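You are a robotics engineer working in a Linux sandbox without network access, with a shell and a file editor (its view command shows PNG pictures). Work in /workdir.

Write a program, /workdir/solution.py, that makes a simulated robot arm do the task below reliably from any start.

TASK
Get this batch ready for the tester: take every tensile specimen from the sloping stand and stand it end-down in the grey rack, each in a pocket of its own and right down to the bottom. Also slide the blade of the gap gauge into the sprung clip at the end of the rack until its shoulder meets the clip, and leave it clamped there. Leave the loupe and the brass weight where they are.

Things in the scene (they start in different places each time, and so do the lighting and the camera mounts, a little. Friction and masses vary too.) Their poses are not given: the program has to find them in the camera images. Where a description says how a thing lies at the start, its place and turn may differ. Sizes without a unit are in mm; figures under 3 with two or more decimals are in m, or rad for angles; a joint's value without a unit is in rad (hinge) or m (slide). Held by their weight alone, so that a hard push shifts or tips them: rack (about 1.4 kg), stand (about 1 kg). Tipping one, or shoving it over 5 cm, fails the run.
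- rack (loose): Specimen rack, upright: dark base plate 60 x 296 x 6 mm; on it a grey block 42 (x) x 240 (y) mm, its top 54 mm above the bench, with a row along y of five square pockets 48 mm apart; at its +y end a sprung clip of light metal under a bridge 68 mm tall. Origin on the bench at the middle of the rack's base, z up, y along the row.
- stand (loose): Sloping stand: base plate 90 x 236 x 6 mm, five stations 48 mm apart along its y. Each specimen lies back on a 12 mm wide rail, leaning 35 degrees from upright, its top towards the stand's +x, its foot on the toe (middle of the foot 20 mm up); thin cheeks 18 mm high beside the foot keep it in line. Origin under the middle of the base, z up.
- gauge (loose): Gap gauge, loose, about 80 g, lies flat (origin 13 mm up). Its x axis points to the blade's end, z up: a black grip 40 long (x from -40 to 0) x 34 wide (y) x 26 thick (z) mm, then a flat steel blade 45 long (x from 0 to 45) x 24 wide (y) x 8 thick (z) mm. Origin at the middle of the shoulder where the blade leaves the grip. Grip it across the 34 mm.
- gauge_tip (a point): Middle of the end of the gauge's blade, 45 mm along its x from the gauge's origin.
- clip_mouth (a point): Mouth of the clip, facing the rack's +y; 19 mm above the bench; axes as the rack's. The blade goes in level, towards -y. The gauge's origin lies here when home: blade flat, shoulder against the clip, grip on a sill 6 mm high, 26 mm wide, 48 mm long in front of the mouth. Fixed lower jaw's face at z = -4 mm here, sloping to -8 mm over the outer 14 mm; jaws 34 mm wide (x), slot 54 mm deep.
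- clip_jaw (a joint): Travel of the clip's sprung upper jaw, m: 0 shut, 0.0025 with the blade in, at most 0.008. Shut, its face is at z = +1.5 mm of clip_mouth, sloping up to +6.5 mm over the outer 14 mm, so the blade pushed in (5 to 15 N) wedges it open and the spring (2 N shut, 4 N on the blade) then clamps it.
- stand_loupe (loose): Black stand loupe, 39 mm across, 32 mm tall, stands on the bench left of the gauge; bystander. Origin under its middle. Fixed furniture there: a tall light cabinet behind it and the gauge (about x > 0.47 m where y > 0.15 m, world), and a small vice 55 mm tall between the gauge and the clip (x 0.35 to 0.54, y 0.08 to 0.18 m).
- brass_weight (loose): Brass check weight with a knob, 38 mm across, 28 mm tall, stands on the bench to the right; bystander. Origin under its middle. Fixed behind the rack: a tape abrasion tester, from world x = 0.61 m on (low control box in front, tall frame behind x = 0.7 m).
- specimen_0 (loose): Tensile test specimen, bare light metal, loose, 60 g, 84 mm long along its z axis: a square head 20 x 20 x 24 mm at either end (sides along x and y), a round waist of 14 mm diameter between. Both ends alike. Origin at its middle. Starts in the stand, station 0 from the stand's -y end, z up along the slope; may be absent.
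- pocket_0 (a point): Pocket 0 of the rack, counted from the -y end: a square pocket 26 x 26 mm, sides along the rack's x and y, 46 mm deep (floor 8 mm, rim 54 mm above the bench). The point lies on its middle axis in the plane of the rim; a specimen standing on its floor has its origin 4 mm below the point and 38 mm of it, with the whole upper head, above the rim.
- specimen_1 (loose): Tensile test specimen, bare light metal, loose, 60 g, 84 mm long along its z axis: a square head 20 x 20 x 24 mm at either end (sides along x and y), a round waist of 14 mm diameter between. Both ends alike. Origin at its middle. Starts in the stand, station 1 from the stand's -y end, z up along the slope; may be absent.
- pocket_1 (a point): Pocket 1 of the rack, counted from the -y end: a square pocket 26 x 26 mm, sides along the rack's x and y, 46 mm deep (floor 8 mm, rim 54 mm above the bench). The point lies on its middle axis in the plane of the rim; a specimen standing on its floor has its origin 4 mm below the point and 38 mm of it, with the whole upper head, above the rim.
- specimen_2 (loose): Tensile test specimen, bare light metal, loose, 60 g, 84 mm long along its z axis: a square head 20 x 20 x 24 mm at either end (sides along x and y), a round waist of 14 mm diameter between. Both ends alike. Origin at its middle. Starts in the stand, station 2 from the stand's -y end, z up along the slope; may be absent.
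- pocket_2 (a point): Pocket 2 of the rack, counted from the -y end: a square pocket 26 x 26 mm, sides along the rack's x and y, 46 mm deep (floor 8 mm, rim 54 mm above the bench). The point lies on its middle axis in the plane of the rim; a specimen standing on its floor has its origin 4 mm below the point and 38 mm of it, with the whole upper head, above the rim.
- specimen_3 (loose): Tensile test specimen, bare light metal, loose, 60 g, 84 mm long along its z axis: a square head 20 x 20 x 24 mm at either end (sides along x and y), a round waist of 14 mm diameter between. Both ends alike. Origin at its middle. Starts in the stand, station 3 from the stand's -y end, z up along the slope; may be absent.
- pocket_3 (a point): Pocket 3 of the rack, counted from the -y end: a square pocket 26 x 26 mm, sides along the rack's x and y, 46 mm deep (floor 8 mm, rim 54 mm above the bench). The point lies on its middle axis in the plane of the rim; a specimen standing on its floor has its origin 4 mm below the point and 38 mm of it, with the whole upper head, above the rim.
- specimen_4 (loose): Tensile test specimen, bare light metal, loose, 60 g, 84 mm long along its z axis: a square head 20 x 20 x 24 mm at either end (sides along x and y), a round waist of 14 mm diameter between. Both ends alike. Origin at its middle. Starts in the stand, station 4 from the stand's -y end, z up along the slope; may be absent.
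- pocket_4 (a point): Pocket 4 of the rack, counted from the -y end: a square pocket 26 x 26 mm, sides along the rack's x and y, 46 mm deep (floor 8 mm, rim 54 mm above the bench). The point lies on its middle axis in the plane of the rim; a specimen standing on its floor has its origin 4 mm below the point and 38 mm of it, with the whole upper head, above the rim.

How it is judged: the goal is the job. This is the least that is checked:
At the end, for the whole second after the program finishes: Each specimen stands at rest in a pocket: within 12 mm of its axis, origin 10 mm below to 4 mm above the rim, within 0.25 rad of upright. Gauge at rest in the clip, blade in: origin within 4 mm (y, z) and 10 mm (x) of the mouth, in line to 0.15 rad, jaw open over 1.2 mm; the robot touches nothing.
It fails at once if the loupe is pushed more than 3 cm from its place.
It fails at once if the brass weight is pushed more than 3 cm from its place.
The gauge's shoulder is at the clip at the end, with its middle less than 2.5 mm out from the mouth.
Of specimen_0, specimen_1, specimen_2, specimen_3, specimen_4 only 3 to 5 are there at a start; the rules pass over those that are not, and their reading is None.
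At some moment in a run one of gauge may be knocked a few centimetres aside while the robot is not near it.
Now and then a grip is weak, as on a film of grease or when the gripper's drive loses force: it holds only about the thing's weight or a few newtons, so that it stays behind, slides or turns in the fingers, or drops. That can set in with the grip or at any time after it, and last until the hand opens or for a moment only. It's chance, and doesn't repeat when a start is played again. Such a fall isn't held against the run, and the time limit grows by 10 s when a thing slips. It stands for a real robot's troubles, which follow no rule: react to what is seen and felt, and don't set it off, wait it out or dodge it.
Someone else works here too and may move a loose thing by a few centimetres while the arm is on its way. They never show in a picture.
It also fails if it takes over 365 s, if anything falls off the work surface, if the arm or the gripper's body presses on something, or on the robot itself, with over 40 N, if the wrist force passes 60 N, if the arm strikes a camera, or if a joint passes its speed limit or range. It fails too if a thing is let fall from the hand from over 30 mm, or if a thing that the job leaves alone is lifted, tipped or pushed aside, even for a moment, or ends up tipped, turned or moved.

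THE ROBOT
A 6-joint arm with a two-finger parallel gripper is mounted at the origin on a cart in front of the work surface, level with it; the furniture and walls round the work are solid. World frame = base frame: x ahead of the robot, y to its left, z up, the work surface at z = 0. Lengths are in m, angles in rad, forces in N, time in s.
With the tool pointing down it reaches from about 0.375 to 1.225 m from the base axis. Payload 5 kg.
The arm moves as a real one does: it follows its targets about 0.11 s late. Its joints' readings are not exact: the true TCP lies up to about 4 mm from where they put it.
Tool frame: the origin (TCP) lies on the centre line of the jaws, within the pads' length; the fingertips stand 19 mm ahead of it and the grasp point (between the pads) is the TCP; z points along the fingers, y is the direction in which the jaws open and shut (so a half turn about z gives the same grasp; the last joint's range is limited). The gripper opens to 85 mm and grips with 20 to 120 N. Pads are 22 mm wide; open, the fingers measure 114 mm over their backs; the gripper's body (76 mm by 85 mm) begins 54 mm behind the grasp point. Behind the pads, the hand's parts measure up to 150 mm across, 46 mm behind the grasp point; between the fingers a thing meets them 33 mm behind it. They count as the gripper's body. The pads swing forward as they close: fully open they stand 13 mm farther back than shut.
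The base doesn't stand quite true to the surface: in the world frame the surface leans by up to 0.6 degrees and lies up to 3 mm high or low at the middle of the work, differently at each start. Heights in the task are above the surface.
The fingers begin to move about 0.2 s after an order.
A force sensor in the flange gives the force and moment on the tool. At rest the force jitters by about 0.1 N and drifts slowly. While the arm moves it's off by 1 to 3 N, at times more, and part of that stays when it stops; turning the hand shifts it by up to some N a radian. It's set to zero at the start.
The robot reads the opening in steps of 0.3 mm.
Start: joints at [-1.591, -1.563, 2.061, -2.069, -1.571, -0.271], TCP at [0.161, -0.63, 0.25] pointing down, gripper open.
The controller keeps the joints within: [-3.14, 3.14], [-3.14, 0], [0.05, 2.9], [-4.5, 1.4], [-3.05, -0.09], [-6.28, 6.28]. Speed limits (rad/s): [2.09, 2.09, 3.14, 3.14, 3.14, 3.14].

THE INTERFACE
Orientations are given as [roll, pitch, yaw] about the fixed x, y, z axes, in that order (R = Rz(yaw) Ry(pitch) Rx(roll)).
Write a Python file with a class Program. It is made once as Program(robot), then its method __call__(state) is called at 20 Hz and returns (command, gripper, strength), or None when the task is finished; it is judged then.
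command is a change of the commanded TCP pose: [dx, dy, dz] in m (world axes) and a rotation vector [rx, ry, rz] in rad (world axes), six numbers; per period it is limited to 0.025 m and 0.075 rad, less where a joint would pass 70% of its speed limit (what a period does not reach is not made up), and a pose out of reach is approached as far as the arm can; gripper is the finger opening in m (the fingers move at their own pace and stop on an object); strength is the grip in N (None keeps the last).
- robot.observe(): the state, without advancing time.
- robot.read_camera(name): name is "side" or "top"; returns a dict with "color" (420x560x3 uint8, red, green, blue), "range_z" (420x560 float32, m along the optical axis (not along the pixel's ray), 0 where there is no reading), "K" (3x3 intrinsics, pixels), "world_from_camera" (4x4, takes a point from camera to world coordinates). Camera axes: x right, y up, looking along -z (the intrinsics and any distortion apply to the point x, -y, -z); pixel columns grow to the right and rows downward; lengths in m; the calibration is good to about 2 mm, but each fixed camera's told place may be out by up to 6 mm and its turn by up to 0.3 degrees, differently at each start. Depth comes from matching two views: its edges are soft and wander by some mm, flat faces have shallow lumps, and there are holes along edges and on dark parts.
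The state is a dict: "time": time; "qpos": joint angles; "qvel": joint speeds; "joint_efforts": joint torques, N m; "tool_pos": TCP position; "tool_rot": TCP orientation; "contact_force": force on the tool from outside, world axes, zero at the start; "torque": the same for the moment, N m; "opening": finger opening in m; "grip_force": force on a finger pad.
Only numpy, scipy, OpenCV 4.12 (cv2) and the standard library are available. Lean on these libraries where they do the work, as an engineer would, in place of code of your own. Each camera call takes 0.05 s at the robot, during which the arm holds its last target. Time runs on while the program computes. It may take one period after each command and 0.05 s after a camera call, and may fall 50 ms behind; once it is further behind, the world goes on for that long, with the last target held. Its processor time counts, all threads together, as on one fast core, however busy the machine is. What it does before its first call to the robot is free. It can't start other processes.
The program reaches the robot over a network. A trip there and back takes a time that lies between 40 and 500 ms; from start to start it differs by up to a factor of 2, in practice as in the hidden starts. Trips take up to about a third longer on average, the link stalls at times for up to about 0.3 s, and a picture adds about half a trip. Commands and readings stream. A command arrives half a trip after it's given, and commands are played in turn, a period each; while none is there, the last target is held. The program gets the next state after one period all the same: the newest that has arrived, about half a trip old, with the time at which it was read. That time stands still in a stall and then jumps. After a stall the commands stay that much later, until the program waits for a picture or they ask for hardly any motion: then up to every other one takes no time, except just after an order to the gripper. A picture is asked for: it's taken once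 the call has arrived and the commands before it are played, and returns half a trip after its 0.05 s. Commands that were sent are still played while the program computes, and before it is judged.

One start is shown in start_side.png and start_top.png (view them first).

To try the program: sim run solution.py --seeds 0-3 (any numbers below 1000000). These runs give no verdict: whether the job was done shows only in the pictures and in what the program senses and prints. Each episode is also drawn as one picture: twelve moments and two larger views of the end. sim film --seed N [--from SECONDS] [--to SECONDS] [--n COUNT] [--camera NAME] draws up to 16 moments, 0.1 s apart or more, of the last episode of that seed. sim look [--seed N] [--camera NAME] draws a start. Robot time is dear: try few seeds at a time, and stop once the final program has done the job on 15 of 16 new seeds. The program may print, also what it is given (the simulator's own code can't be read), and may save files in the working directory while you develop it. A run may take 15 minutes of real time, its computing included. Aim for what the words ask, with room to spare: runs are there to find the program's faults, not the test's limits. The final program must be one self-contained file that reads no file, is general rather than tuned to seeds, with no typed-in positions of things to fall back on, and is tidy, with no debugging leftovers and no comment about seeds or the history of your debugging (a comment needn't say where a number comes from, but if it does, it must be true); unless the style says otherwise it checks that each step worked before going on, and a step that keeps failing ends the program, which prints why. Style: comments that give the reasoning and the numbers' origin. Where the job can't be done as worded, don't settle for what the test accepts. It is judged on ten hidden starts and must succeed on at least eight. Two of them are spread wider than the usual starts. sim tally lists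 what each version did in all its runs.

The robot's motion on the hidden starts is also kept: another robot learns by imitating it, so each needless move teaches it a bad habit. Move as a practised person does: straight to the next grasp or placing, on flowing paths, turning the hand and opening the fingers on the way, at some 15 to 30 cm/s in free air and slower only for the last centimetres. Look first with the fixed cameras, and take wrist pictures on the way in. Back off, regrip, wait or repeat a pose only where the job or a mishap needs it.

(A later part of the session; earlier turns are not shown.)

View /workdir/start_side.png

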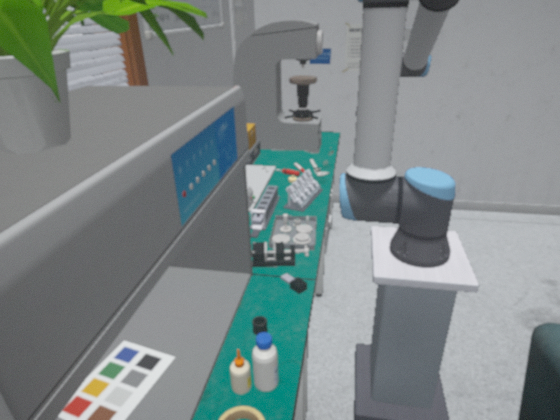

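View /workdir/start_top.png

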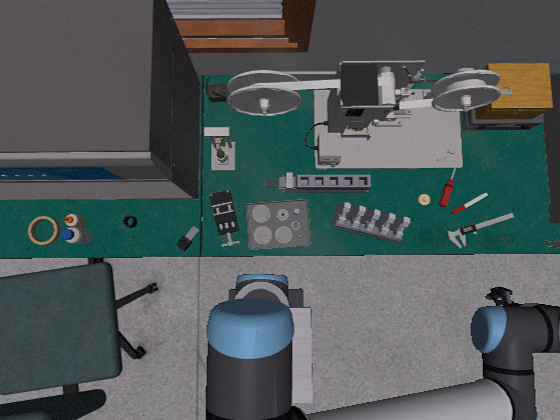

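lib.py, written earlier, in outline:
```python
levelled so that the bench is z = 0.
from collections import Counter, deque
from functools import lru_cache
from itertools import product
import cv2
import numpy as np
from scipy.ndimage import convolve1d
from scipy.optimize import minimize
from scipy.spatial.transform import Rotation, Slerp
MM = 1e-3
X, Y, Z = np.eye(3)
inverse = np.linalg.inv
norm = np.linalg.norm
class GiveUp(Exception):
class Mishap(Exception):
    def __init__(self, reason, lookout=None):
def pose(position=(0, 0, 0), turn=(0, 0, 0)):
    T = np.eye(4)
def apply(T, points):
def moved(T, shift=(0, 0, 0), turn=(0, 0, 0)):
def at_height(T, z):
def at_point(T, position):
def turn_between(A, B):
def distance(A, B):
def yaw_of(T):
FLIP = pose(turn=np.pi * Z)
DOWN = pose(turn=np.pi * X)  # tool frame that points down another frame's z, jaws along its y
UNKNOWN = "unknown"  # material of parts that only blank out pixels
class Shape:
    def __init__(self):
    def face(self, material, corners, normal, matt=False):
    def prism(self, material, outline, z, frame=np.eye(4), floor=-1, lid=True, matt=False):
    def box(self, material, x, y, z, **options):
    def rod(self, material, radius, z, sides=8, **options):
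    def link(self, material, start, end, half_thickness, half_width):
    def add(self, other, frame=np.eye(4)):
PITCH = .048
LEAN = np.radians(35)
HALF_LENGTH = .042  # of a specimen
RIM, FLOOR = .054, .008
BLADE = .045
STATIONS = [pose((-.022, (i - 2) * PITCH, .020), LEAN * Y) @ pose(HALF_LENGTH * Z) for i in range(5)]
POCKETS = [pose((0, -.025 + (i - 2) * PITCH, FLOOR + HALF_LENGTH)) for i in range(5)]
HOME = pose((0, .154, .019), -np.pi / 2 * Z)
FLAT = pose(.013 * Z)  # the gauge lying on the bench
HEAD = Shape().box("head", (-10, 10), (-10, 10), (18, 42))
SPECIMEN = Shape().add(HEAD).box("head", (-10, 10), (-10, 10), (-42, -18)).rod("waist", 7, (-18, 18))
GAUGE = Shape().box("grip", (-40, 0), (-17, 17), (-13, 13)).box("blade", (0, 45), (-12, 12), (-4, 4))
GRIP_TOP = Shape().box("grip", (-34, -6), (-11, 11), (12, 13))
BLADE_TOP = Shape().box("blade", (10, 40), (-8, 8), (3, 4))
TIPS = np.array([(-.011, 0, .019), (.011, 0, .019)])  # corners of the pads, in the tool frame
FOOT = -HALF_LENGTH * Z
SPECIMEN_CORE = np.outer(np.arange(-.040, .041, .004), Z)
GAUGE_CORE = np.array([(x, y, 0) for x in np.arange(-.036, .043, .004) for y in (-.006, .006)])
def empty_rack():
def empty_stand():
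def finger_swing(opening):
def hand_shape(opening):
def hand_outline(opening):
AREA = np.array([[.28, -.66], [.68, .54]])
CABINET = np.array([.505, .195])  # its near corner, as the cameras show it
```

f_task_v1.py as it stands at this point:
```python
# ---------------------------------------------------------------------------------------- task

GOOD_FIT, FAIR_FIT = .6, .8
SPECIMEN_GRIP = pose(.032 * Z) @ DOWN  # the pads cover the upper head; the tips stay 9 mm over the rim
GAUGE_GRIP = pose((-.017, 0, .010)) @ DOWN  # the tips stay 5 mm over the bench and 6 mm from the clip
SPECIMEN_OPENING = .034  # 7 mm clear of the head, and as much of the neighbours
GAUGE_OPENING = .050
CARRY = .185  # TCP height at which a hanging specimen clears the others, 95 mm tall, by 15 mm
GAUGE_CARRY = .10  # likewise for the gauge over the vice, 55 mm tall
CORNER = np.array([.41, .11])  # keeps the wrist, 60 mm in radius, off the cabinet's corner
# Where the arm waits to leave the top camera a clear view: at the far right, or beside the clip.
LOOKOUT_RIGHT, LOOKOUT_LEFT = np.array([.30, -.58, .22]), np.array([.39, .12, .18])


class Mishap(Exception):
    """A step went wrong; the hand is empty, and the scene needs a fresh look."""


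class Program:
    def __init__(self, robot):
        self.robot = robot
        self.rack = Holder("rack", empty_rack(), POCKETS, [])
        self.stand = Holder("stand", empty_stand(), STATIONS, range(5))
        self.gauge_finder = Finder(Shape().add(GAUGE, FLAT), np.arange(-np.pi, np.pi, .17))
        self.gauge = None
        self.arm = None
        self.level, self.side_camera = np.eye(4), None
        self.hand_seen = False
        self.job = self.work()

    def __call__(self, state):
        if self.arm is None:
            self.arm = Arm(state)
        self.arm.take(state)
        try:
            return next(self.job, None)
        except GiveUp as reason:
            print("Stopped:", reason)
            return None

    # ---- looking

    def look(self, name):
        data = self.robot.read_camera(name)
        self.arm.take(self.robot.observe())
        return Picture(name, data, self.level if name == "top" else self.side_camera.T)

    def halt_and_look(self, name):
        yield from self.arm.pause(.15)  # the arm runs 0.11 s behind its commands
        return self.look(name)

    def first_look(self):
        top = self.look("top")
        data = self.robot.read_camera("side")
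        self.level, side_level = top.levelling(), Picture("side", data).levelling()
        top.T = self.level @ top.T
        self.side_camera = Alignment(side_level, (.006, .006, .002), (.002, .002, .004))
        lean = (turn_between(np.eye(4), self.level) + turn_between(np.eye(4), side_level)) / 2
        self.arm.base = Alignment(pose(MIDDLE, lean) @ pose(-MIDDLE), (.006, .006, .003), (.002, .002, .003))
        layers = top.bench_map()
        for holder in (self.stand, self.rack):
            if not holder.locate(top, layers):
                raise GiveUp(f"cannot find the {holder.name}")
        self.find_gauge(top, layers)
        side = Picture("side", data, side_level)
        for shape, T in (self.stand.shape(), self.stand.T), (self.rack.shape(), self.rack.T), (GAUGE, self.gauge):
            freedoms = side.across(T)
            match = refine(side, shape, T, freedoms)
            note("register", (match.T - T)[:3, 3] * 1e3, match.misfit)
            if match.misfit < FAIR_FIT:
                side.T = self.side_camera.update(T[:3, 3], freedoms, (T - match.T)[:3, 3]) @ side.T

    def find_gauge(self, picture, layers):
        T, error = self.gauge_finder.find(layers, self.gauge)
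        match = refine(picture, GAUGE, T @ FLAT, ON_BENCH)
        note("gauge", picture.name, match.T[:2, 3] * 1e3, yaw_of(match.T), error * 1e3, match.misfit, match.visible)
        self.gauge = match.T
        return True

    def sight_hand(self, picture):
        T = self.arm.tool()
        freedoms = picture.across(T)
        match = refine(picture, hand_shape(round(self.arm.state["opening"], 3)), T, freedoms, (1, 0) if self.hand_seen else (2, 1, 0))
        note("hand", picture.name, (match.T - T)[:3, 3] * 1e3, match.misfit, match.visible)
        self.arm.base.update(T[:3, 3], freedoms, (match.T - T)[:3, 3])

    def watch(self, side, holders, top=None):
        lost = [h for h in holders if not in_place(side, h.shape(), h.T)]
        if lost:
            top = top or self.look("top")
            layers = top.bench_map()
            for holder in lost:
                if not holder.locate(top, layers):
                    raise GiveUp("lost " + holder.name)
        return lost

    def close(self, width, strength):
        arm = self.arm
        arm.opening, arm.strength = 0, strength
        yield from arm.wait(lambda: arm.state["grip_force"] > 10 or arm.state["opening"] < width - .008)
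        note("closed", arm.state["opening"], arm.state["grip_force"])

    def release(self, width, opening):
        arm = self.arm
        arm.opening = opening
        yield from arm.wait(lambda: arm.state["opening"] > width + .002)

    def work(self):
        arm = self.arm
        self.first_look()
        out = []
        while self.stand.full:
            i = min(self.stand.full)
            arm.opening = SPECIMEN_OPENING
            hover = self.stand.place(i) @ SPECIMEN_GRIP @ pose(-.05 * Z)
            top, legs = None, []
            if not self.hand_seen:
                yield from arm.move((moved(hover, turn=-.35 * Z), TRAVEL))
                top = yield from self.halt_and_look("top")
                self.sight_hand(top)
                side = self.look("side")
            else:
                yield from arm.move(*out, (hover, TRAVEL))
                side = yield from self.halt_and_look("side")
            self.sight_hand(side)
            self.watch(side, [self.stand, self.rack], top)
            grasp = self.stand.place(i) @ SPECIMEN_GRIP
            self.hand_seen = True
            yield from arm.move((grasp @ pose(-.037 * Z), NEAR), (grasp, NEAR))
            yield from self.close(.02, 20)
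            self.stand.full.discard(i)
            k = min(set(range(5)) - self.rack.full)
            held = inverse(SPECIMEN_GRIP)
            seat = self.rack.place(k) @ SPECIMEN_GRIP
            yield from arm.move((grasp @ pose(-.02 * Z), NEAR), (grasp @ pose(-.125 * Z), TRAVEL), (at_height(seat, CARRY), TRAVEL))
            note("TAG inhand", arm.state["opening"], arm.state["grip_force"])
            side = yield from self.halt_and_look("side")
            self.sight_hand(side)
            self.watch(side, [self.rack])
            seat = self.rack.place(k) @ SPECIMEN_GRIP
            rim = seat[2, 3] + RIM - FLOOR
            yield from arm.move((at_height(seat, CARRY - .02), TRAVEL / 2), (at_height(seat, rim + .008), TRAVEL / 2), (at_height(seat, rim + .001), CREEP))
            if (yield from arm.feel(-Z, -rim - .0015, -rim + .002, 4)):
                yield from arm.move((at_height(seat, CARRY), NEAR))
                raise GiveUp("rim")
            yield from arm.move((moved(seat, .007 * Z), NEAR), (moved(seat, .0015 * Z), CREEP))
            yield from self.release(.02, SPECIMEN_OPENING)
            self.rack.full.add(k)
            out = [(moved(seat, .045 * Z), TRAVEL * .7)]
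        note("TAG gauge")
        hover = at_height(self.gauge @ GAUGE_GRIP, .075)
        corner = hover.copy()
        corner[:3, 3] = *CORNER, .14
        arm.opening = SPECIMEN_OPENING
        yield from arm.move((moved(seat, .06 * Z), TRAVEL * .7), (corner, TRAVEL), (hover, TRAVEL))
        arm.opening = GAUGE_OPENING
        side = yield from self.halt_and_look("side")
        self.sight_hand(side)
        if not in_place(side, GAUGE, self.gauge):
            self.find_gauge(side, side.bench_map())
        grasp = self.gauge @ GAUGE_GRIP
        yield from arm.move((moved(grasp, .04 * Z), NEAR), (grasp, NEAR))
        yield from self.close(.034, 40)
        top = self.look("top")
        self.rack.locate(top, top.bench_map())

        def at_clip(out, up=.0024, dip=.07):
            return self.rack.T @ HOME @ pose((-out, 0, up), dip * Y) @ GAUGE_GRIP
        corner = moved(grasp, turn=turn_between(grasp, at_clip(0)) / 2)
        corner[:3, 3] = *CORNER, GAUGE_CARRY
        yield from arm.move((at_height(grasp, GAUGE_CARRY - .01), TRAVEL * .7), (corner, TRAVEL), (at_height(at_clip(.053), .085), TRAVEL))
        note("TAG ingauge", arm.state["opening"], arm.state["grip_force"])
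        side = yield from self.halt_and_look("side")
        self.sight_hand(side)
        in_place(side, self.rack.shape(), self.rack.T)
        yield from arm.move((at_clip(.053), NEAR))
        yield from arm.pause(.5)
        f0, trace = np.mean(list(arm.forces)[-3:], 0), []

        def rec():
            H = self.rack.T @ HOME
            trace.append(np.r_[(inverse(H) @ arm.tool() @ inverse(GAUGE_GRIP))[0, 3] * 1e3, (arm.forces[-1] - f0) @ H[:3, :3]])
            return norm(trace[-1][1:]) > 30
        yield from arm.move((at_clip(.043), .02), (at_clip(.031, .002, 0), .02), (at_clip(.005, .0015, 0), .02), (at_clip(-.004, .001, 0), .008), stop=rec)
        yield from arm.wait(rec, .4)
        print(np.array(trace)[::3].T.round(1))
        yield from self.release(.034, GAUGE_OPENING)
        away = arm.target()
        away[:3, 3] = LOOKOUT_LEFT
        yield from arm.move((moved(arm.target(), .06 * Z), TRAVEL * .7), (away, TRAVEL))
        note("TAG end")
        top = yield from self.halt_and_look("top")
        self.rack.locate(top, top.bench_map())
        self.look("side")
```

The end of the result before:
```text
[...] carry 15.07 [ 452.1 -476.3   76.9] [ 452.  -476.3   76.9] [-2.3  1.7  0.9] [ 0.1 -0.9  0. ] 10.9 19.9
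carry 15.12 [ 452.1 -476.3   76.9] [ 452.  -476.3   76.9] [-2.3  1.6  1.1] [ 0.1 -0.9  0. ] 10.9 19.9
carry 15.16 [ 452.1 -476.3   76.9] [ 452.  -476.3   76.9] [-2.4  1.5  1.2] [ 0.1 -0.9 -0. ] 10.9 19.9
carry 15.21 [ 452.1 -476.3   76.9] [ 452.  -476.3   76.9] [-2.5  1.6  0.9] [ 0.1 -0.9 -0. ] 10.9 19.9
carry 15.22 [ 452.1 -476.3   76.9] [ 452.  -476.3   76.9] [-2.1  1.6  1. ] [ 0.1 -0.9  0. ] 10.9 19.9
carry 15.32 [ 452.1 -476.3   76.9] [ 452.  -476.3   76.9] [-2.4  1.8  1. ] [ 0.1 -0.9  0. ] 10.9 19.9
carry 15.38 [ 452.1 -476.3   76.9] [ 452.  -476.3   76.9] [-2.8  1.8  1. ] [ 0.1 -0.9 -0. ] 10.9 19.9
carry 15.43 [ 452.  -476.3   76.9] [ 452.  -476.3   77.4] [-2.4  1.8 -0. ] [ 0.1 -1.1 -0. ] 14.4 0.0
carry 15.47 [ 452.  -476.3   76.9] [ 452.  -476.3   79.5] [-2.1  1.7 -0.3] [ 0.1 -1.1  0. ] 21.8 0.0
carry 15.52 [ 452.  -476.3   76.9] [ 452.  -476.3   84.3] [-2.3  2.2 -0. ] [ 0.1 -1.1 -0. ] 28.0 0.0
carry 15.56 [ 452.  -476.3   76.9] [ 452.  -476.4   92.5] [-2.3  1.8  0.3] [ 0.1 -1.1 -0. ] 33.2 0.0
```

```bash
cd /workdir; export OMP_NUM_THREADS=1; grep -h -A12 "TAG fetch 2" logs/r9831_3.txt | head -14; grep -A8 "TAG ingauge" logs/*.txt | grep hang; cat > t1.py <<'E'
from lib import *
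import glob
ims=[]
for f in sorted(glob.glob('logs/*_[23].pkl')):
    L,P=load(f)
    for r in P:
        if r[0].startswith('ingauge') and r[1]=='side':
            p=pic(r);tool=r[5]
            grip=GAUGE_GRIP if (tool[:3,0]@(r[6]['rack']@HOME)[:3,0])>0 else GAUGE_GRIP@FLIP
            T=tool@inverse(grip)
            u,v=p.project(tool[:3,3])[0].astype(int)
            c=p.color[v-35:v+35,u-35:u+35][...,::-1]
            d=p.depth[v-35:v+35,u-35:u+35];z=p.project(tool[:3,3])[1]
            dd=cv2.applyColorMap(np.clip((d-z+.1)/.3*255,0,255).astype(np.uint8),cv2.COLORMAP_JET);dd[d==0]=0
            im=cv2.resize(np.vstack([np.clip(c*1.5,0,255).astype(np.uint8),dd]),None,fx=4,fy=4,interpolation=cv2.INTER_NEAREST)
            for q in p.project(apply(T,GAUGE.corners.reshape(-1,3)))[0]:
                for k in (0,280): cv2.circle(im,(int((q[0]-u+35.5)*4),int((q[1]-v+35.5)*4)+k),1,(255,0,255),-1)
            cv2.putText(im,f[6:12],(5,20),0,.7,(0,255,255),2);ims.append(im)
            print(f,p.T[:3,3]*1e3);hang(p,tool,inverse(grip),GAUGE_CORE)
sheet(ims)
E
python3 t1.py
```

View /workdir/top.png

```text
0.3 TAG fetch 2
4.1 hand top [-0.29 -4.53  1.29] 0.528 0.310
4.5 hand side [1.41 0.12 0.28] 0.363 0.895
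4.5    in_place [ 0.57  0.27 -0.43] 0.238 1.000
4.5    in_place [-0.41  0.06 -0.32] 0.446 1.000
4.5    gap stand 0 -3.935
4.5    gap stand 1 44.492
4.5    gap stand 2 5.543
4.5    gap stand 3 4.548
4.5    gap stand 4 4.449
5.7 TAG carry
6.3 gripped 19.584 24.908
7.9 TAG inhand 24.739
logs/r8563_3.txt-45.2    hang 17.532 14.770 -8 -8
logs/r9305_3.txt-37.3    hang 14.290 12.443 -10 -8
logs/r9831_3.txt-44.1    hang 18.952 8.900 -22 16
logs/r5816_3.pkl [ 265.  1192.6  726.8]
   hang 16.444 11.779 -30 16
logs/r8563_3.pkl [ 240.  1173.9  736.4]
   hang 17.532 14.770 -8 -8
logs/r9305_3.pkl [ 262.8 1182.8  729.8]
   hang 14.290 12.443 -10 -8
logs/r9831_3.pkl [ 236.6 1163.   704.3]
   hang 18.952 8.900 -22 16
```

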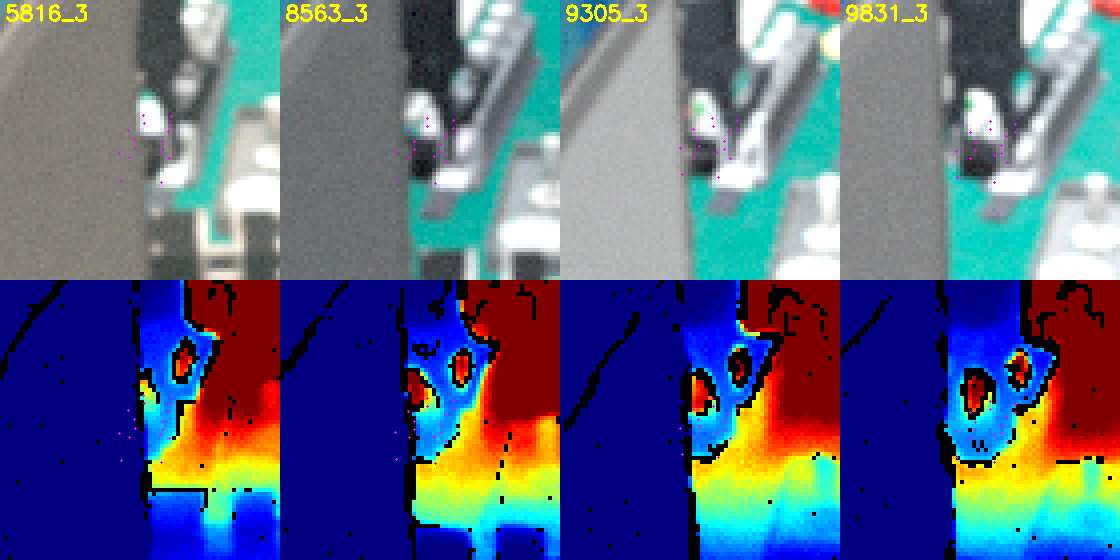

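```bash
cd /workdir; export OMP_NUM_THREADS=1; cat > t2.py <<'E'
from lib import *
import glob
ims=[]
for f in sorted(glob.glob('logs/*.pkl')):
    try: L,P=load(f)
    except Exception as e: continue
    for r in P:
        if r[0].startswith('ingauge') and r[1]=='top':
            p=pic(r);tool=r[5]
            grip=GAUGE_GRIP if (tool[:3,0]@(r[6]['rack']@HOME)[:3,0])>0 else GAUGE_GRIP@FLIP
            T=tool@inverse(grip)
            u,v=p.project(tool[:3,3])[0].astype(int)
            c=p.color[v-50:v+50,u-50:u+100][...,::-1]
            d=p.depth[v-50:v+50,u-50:u+100];z=p.project(tool[:3,3])[1]
            dd=cv2.applyColorMap(np.clip((d-z+.1)/.3*255,0,255).astype(np.uint8),cv2.COLORMAP_JET);dd[d==0]=0
            im=cv2.resize(np.vstack([np.clip(c*1.5,0,255).astype(np.uint8),dd]),None,fx=4,fy=4,interpolation=cv2.INTER_NEAREST)
            for q in p.project(apply(T,GAUGE.corners.reshape(-1,3)))[0]:
                for k in (0,400): cv2.circle(im,(int((q[0]-u+50.5)*4),int((q[1]-v+50.5)*4)+k),1,(255,0,255),-1)
            cv2.putText(im,f[6:12],(5,20),0,.7,(0,255,255),2);ims.append(im)
            print(f,p.T[:3,3]*1e3,depth_gap(p,BLADE_TOP,T)*1e3)
sheet(ims)
E
python3 t2.py
```

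View /workdir/top.png

```text
logs/r5816_3.pkl [ 292.   -23.9 1381.1] 1.0265708
```

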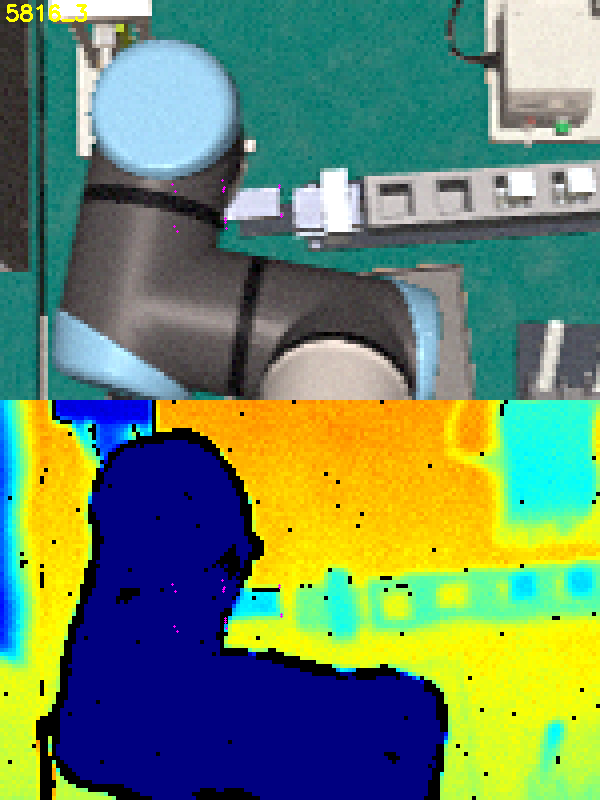

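```bash
cd /workdir; export OMP_NUM_THREADS=1; cat > t3.py <<'E'
from lib import *
import lib,glob
lib.note=lambda *a:None
def gaps(picture,shape,T):
    d=Drawing(picture,shape,T,margin=1);depth=picture.depth[d.window]
    g=(depth-d.depth)[(d.solid>.95)&(depth>0)]
    return np.percentile(g,20)*1e3 if len(g)>3 else np.nan
rack=Holder("rack", empty_rack(), POCKETS, []);stand=Holder("stand", empty_stand(), STATIONS, range(5))
for f in sorted(glob.glob('logs/*_[23].pkl')):
    L,P=load(f)
    for r in P:
        if r[0].startswith('survey') and r[1]=='top':
            p=pic(r);rack.T=r[6]['rack'];rack.full=r[6]['rf'];stand.T=r[6]['stand'];stand.full=r[6]['sf']
            lay=p.bench_map();ok=rack.locate(p,lay);stand.locate(p,lay)
            g=np.array([gaps(p,HEAD,rack.place(i)) for i in range(5)]);g2=np.array([gaps(p,HEAD,stand.place(i)) for i in range(5)])
            rack.full={i for i in range(5) if g[i]<25}
            o=gauge_out(p,rack);s=''
            if o is not None:
                outs=np.arange(-4,9,1.)
                T=refine(p,Shape().add(rack.shape()).add(GAUGE,HOME@pose(-.002*X)),rack.T,ON_BENCH,(0,)).T
                G=[Match(p,Shape().add(rack.shape()).add(GAUGE,HOME@pose(-x*MM*X)),T).gain for x in outs]
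                c=np.polyfit(outs,G,2);s='%.1f  %.1f dy %.1f'%(o*1e3,-c[1]/2/c[0],(T-rack.T)[1,3]*1e3)
            print(f[6:12],'%.0f'%r[4]['time'],ok,rack.T[:2,3]*1e3,g,g2,s)
E
python3 t3.py
```

```text
5816_3 60 True [ 559.9 -171.5] [ 0.4 -0.6  2.5 52.8 56.4] [27.  29.8 31.7 31.8 32.8] 
5816_3 95 True [ 560.3 -175. ] [-1.2  3.1  5.1 48.7 45.7] [28.1 32.4 28.6 32.6 33.6] 2.0  2.1 dy -0.1
5816_3 124 True [ 560.2 -179.8] [-0.4  1.5  1.4 47.  48.1] [29.1 29.7 32.2 30.1 31.1] 2.0  1.7 dy -0.0
5816_3 130 True [ 560.3 -184.3] [ 2.4  0.4  2.4 49.6 49.1] [29.  27.2 32.5 31.  35.2] 2.0  2.0 dy -0.1
5816_3 160 True [ 560.1 -188.6] [-2.6  1.2  1.8 46.5 43.9] [27.6 30.5 30.1 35.3 34. ] 2.0  1.6 dy -0.1
5816_3 167 True [ 560.2 -193.7] [ 0.3  3.1  2.6 47.9 46.5] [25.8 30.8 32.3 30.7 34.7] 1.0  1.6 dy -0.0
8563_3 51 True [ 555.6 -231.8] [ 0.2  0.9  0.7  1.4 49.6] [29.5 28.6 30.7 32.1 30. ] 1.0  1.1 dy -0.1
9305_3 43 True [ 563.6 -315.9] [41.3  4.1  0.2  1.6 42.5] [28.  29.5 29.  33.5 31.7] 2.0  2.0 dy 0.0
9305_3 51 True [ 563.2 -319.8] [40.5  1.3  1.4  4.2 50.6] [27.9 30.  28.9 33.1 30.8] 2.0  2.3 dy 0.1
9305_3 58 True [ 562.7 -324.4] [44.1  3.5  1.1  2.  57.1] [29.8 29.2 32.5 33.  30.1] 3.0  2.9 dy 0.1
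9305_3 65 True [ 562.2 -329.9] [42.3  4.   1.2  0.9 59.5] [27.2 28.  31.7 31.8 30.1] 2.0  2.5 dy 0.1
9305_3 72 True [ 561.8 -334.2] [44.1  3.1  3.   2.1 54.5] [29.3 29.5 30.3 32.1 31.7] 3.0  2.5 dy 0.1
9305_3 79 True [ 561.3 -339.8] [39.7  4.2  1.8 -0.3 48.1] [28.2 29.  28.7 30.9 28.4] 2.0  1.7 dy 0.0
9305_3 86 True [ 561. -344.] [42.3  5.1  2.9 -1.1 49.7] [25.3 29.  30.9 32.5 29.6] 2.0  2.3 dy 0.1
9305_3 93 True [ 560.9 -346.8] [40.2  3.7  1.1 -0.3 46.3] [26.1 30.4 31.5 32.1 29.8] 2.0  2.5 dy 0.1
9831_3 17 True [ 551.3 -300.5] [-0.1 38.6 43.4 43.2 43.4] [26.  32.7 28.9 -1.3 -0.4] 
9831_3 59 True [ 551.1 -300.3] [ 2.8 -0.2 -0.3 45.7 43.3] [29.9 34.5 31.5 29.7 30.8] 
9831_3 70 True [ 551.2 -305.2] [ 2.3 -0.3  0.8 49.8 43.5] [27.4 31.7 31.3 29.5 31.9] 2.0  3.0 dy -0.0
9831_3 77 True [ 550.7 -309.3] [ 3.8  0.6  0.7 48.4 43.3] [28.8 33.2 33.3 29.1 29.7] 0.0  1.1 dy 0.0
```

```bash
cd /workdir; for f in logs/*.txt; do echo $f; grep -E "locate rack|gauge out|touch T|touch F" $f | cut -c1-70 | awk '{print}' | grep -m1 -B4 "gauge out [0-9]\.\|gauge out -"; done; grep -v "gap " logs/r8563_3.txt | tail -22 | cut -c1-250
```

```text
logs/r3245_1.txt
0.2 locate rack [ 552.11 -228.78] 0.015 0.309 1.000 set()
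3.8 locate rack [ 539.69 -207.38] 0.013 0.348 1.000 set()
43.9 TAG touch True -0.074 39.997
48.4 locate rack [ 539.79 -210.51] 0.010 0.488 1.000 {0, 1, 2, 3}
48.4 gauge out 1.000 2.278 50.000 [3852. 3867. 3869. 3883. 3893. 3885.
logs/r5816_3.txt
60.0 locate rack [ 559.94 -171.52] 0.043 0.563 0.990 {0, 1}
60.0 gauge out 15.000 16.503 [3505. 3510. 3515. 3518. 3516. 3520. 3518
91.5 touch True 0.155 40.144
95.4 locate rack [ 560.35 -175.02] 0.046 0.500 1.000 {0, 2}
95.4 gauge out 2.000 -1.604 [3672. 3685. 3708. 3722. 3730. 3740. 3737.
logs/r8563_1.txt
logs/r8563_3.txt
0.3 locate rack [ 555.88 -229.88] -0.017 0.185 1.000 set()
47.4 touch True 0.401 40.824
51.4 locate rack [ 555.62 -231.85] -0.019 0.295 1.000 {0, 1, 2, 3}
51.4 gauge out 1.000 0.606 [3160. 3168. 3176. 3187. 3188. 3183. 3175. 
logs/r9305_1.txt
logs/r9305_3.txt
0.3 locate rack [ 547.05 -306.16] -0.066 0.228 1.000 set()
4.3 locate rack [ 563.68 -315.43] -0.067 0.276 0.921 {0}
39.1 touch True 1.830 40.536
43.4 locate rack [ 563.55 -315.85] -0.067 0.414 1.000 {1, 2, 3}
43.4 gauge out 2.000 0.571 [3525. 3536. 3559. 3577. 3598. 3595. 3595. 
logs/r9831_3.txt
0.3 locate rack [ 551.34 -300.54] -0.041 0.236 1.000 set()
17.3 locate rack [ 551.32 -300.54] -0.041 0.241 1.000 {0}
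17.3 gauge out 3.000 26.259 [3640. 3642. 3644. 3654. 3665. 3665. 3670.
36.3 gauge [402.5  410.58] 0.215 0.202 1.000 0.635
36.3    gauge shades 36.344 135.447
36.5 TAG gauge
36.5 gauge grasp True 0 0.048
40.2 hand side [ 1.41  2.34 -2.39] 0.370 0.697
40.2    in_place [1.36 0.05 0.26] 0.337 0.810
41.1 TAG gcarry
41.7 gripped 33.184 40.845
44.6 TAG ingauge 40.825
45.2    in_place [-2.5  -0.5  -0.13] 0.363 0.588
45.2    hang 17.532 14.770 -8 -8
47.4 TAG touch
47.4 touch True 0.401 40.824
48.7    stroke
 [[ 56.9  56.9  56.9  56.9  56.8  56.8  56.8  56.9  57.   57.   57.   57.   56.8  55.7  53.4  49.3  44.5  36.6  31.1  24.4  19.9  17.7  14.5  12.3   9.9   7.9   5.9]
 [  0.8   1.4   1.4   1.9   2.1   2.1   1.9   0.2   0.2   0.    0.2   0.3   0.6   0.9   1.    2.5   2.5   2.7   2.5   2.5   0.9   0.9   1.5   2.    2.    2.    2. ]
 [-10.8 -14.5 -16.4 -17.2 -18.6 -21.7 -21.7  -6.5  -2.3  -0.2   0.4   0.4   0.4   0.7   0.7   0.4   0.2   0.2   2.4   4.4   6.    6.    5.5   4.7   4.9   4.9   5.2]]
50.8 TAG survey
51.4 locate rack [ 555.62 -231.85] -0.019 0.295 1.000 {0, 1, 2, 3}
51.4 locate stand [ 416.08 -380.31] -0.059 0.173 1.000 set()
51.4 gauge out 1.000 0.606 [3160. 3168. 3176. 3187. 3188. 3183. 3175. 3164.]
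Done: 4 specimens in the rack, the gauge in the clip.
```

```bash
cd /workdir; export OMP_NUM_THREADS=1; cat > t4.py <<'E'
from lib import *
import lib,glob
lib.note=lambda *a:None
ims=[]
for f in sorted(glob.glob('logs/*_[13].pkl')):
    L,P=load(f)
    for r in P:
        if r[0].startswith('inhand') and r[1]=='side' and r[4]['time']<56:
            p=pic(r);tool=r[5];held=inverse(SPECIMEN_GRIP)
            seen,ev=hang(p,tool,held,SPECIMEN_CORE)
            d=tool[:3,:3]@(apply(seen,FOOT)-apply(held,FOOT))
            print(f[6:12],'%.0f'%r[4]['time'],tool[:3,3]*1e3,d*1e3,'%.1f %.1f'%(norm(d)*1e3,ev))
            T=tool@held
            u,v=p.project(T[:3,3])[0].astype(int)
            c=p.color[v-25:v+25,u-15:u+15][...,::-1]
            d=p.depth[v-25:v+25,u-15:u+15];z=p.project(tool[:3,3])[1]
            dd=cv2.applyColorMap(np.clip((d-z+.1)/.3*255,0,255).astype(np.uint8),cv2.COLORMAP_JET);dd[d==0]=0
            im=cv2.resize(np.vstack([np.clip(c*1.2,0,255).astype(np.uint8),dd]),None,fx=4,fy=4,interpolation=cv2.INTER_NEAREST)
            for q in p.project(apply(T,SPECIMEN_CORE[::2]))[0]:
                for k in (0,200): cv2.circle(im,(int((q[0]-u+15.5)*4),int((q[1]-v+25.5)*4)+k),1,(255,0,255),-1)
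            ims.append(im)
sheet(ims)
E
python3 t4.py
```

View /workdir/top.png

```text
3245_1 8 [ 541.2 -328.3  185. ] [-2.6 -0.   4. ] 4.8 0.6
3245_1 16 [ 540.6 -280.3  185. ] [ 2.6  0.  -4. ] 4.7 1.0
3245_1 24 [ 539.9 -232.4  185. ] [-2.6 -0.   0. ] 2.6 1.1
3245_1 32 [ 539.3 -184.4  185. ] [-0.  0. -2.] 2.0 0.1
5816_3 10 [ 556.4 -305.4  184.9] [ 7.7  0.3 -7.6] 10.8 6.5
5816_3 19 [ 553.5 -305.5  184.9] [ 2.6  0.1 -4. ] 4.7 0.4
5816_3 31 [ 563.3 -244.3  184.9] [ 2.6  0.1 -2. ] 3.2 1.2
5816_3 39 [ 561.1 -196.3  185. ] [-2.6 -0.1  4. ] 4.8 0.6
8563_1 8 [ 553.7 -350.8  185. ] [ 0.  0. -6.] 6.0 0.1
8563_1 16 [ 554.6 -302.8  185. ] [ 2.6 -0.   0. ] 2.6 1.1
8563_1 25 [ 555.4 -254.8  185. ] [ 5.2 -0.1 -5.8] 7.8 1.9
8563_1 34 [ 556.2 -206.9  185. ] [-2.6  0.  -2. ] 3.2 0.9
8563_3 8 [ 553.7 -350.8  184.9] [ 0.  0. -4.] 4.0 0.1
8563_3 16 [ 554.6 -302.8  184.9] [  2.6  -0.  -14. ] 14.2 1.1
8563_3 25 [ 555.4 -254.8  185. ] [ 5.2 -0.1 -9.8] 11.1 1.9
8563_3 33 [ 556.2 -206.9  184.9] [-2.6  0.  -2. ] 3.2 1.2
9305_1 8 [ 555.6 -436.2  184.9] [ 2.6 -0.2 -8. ] 8.4 0.4
9305_1 17 [ 558.7 -388.3  184.9] [ 5.2 -0.3 -7.8] 9.4 3.2
9305_1 27 [ 562.  -340.4  184.9] [ 2.6 -0.2 -8. ] 8.4 0.5
9305_1 28 [ 558.5 -340.2  184.9] [ 2.5 -0.2 -3.5] 4.3 0.4
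9305_1 30 [ 557.9 -340.1  184.9] [ 2.4 -0.2 -1.1] 2.7 0.6
9305_1 31 [ 557.5 -340.1  184.9] [-2.3  0.2  4.8] 5.3 0.5
9305_1 32 [ 557.6 -340.1  184.9] [ 2.  -0.1  1.7] 2.6 1.7
9305_1 33 [ 557.1 -340.1  184.9] [0. 0. 0.] 0.0 0.0
9305_1 34 [ 556.6 -340.1  184.9] [-2.7  0.2 -0.4] 2.7 0.5
9305_1 35 [ 556.5 -340.1  184.9] [-2.9  0.2 -3.2] 4.3 0.6
9305_1 36 [ 556.4 -340.1  184.9] [ 0.  0. -2.] 2.0 1.1
9305_3 8 [ 558.7 -388.2  185. ] [ 2.6 -0.2  2. ] 3.3 1.1
9305_3 17 [ 561.9 -340.3  185. ] [ 7.7 -0.5 -7.6] 10.8 3.6
9305_3 25 [ 565.2 -292.5  185. ] [-2.6  0.2 -2. ] 3.2 0.2
9831_3 8 [ 546.4 -421.4  185. ] [ 2.6 -0.1 -2. ] 3.2 0.2
9831_3 24 [ 548.3 -373.4  184.9] [ 2.6 -0.1  2. ] 3.3 0.6
9831_3 32 [ 550.2 -325.5  185. ] [  0.   0. -12.] 12.0 0.5
```

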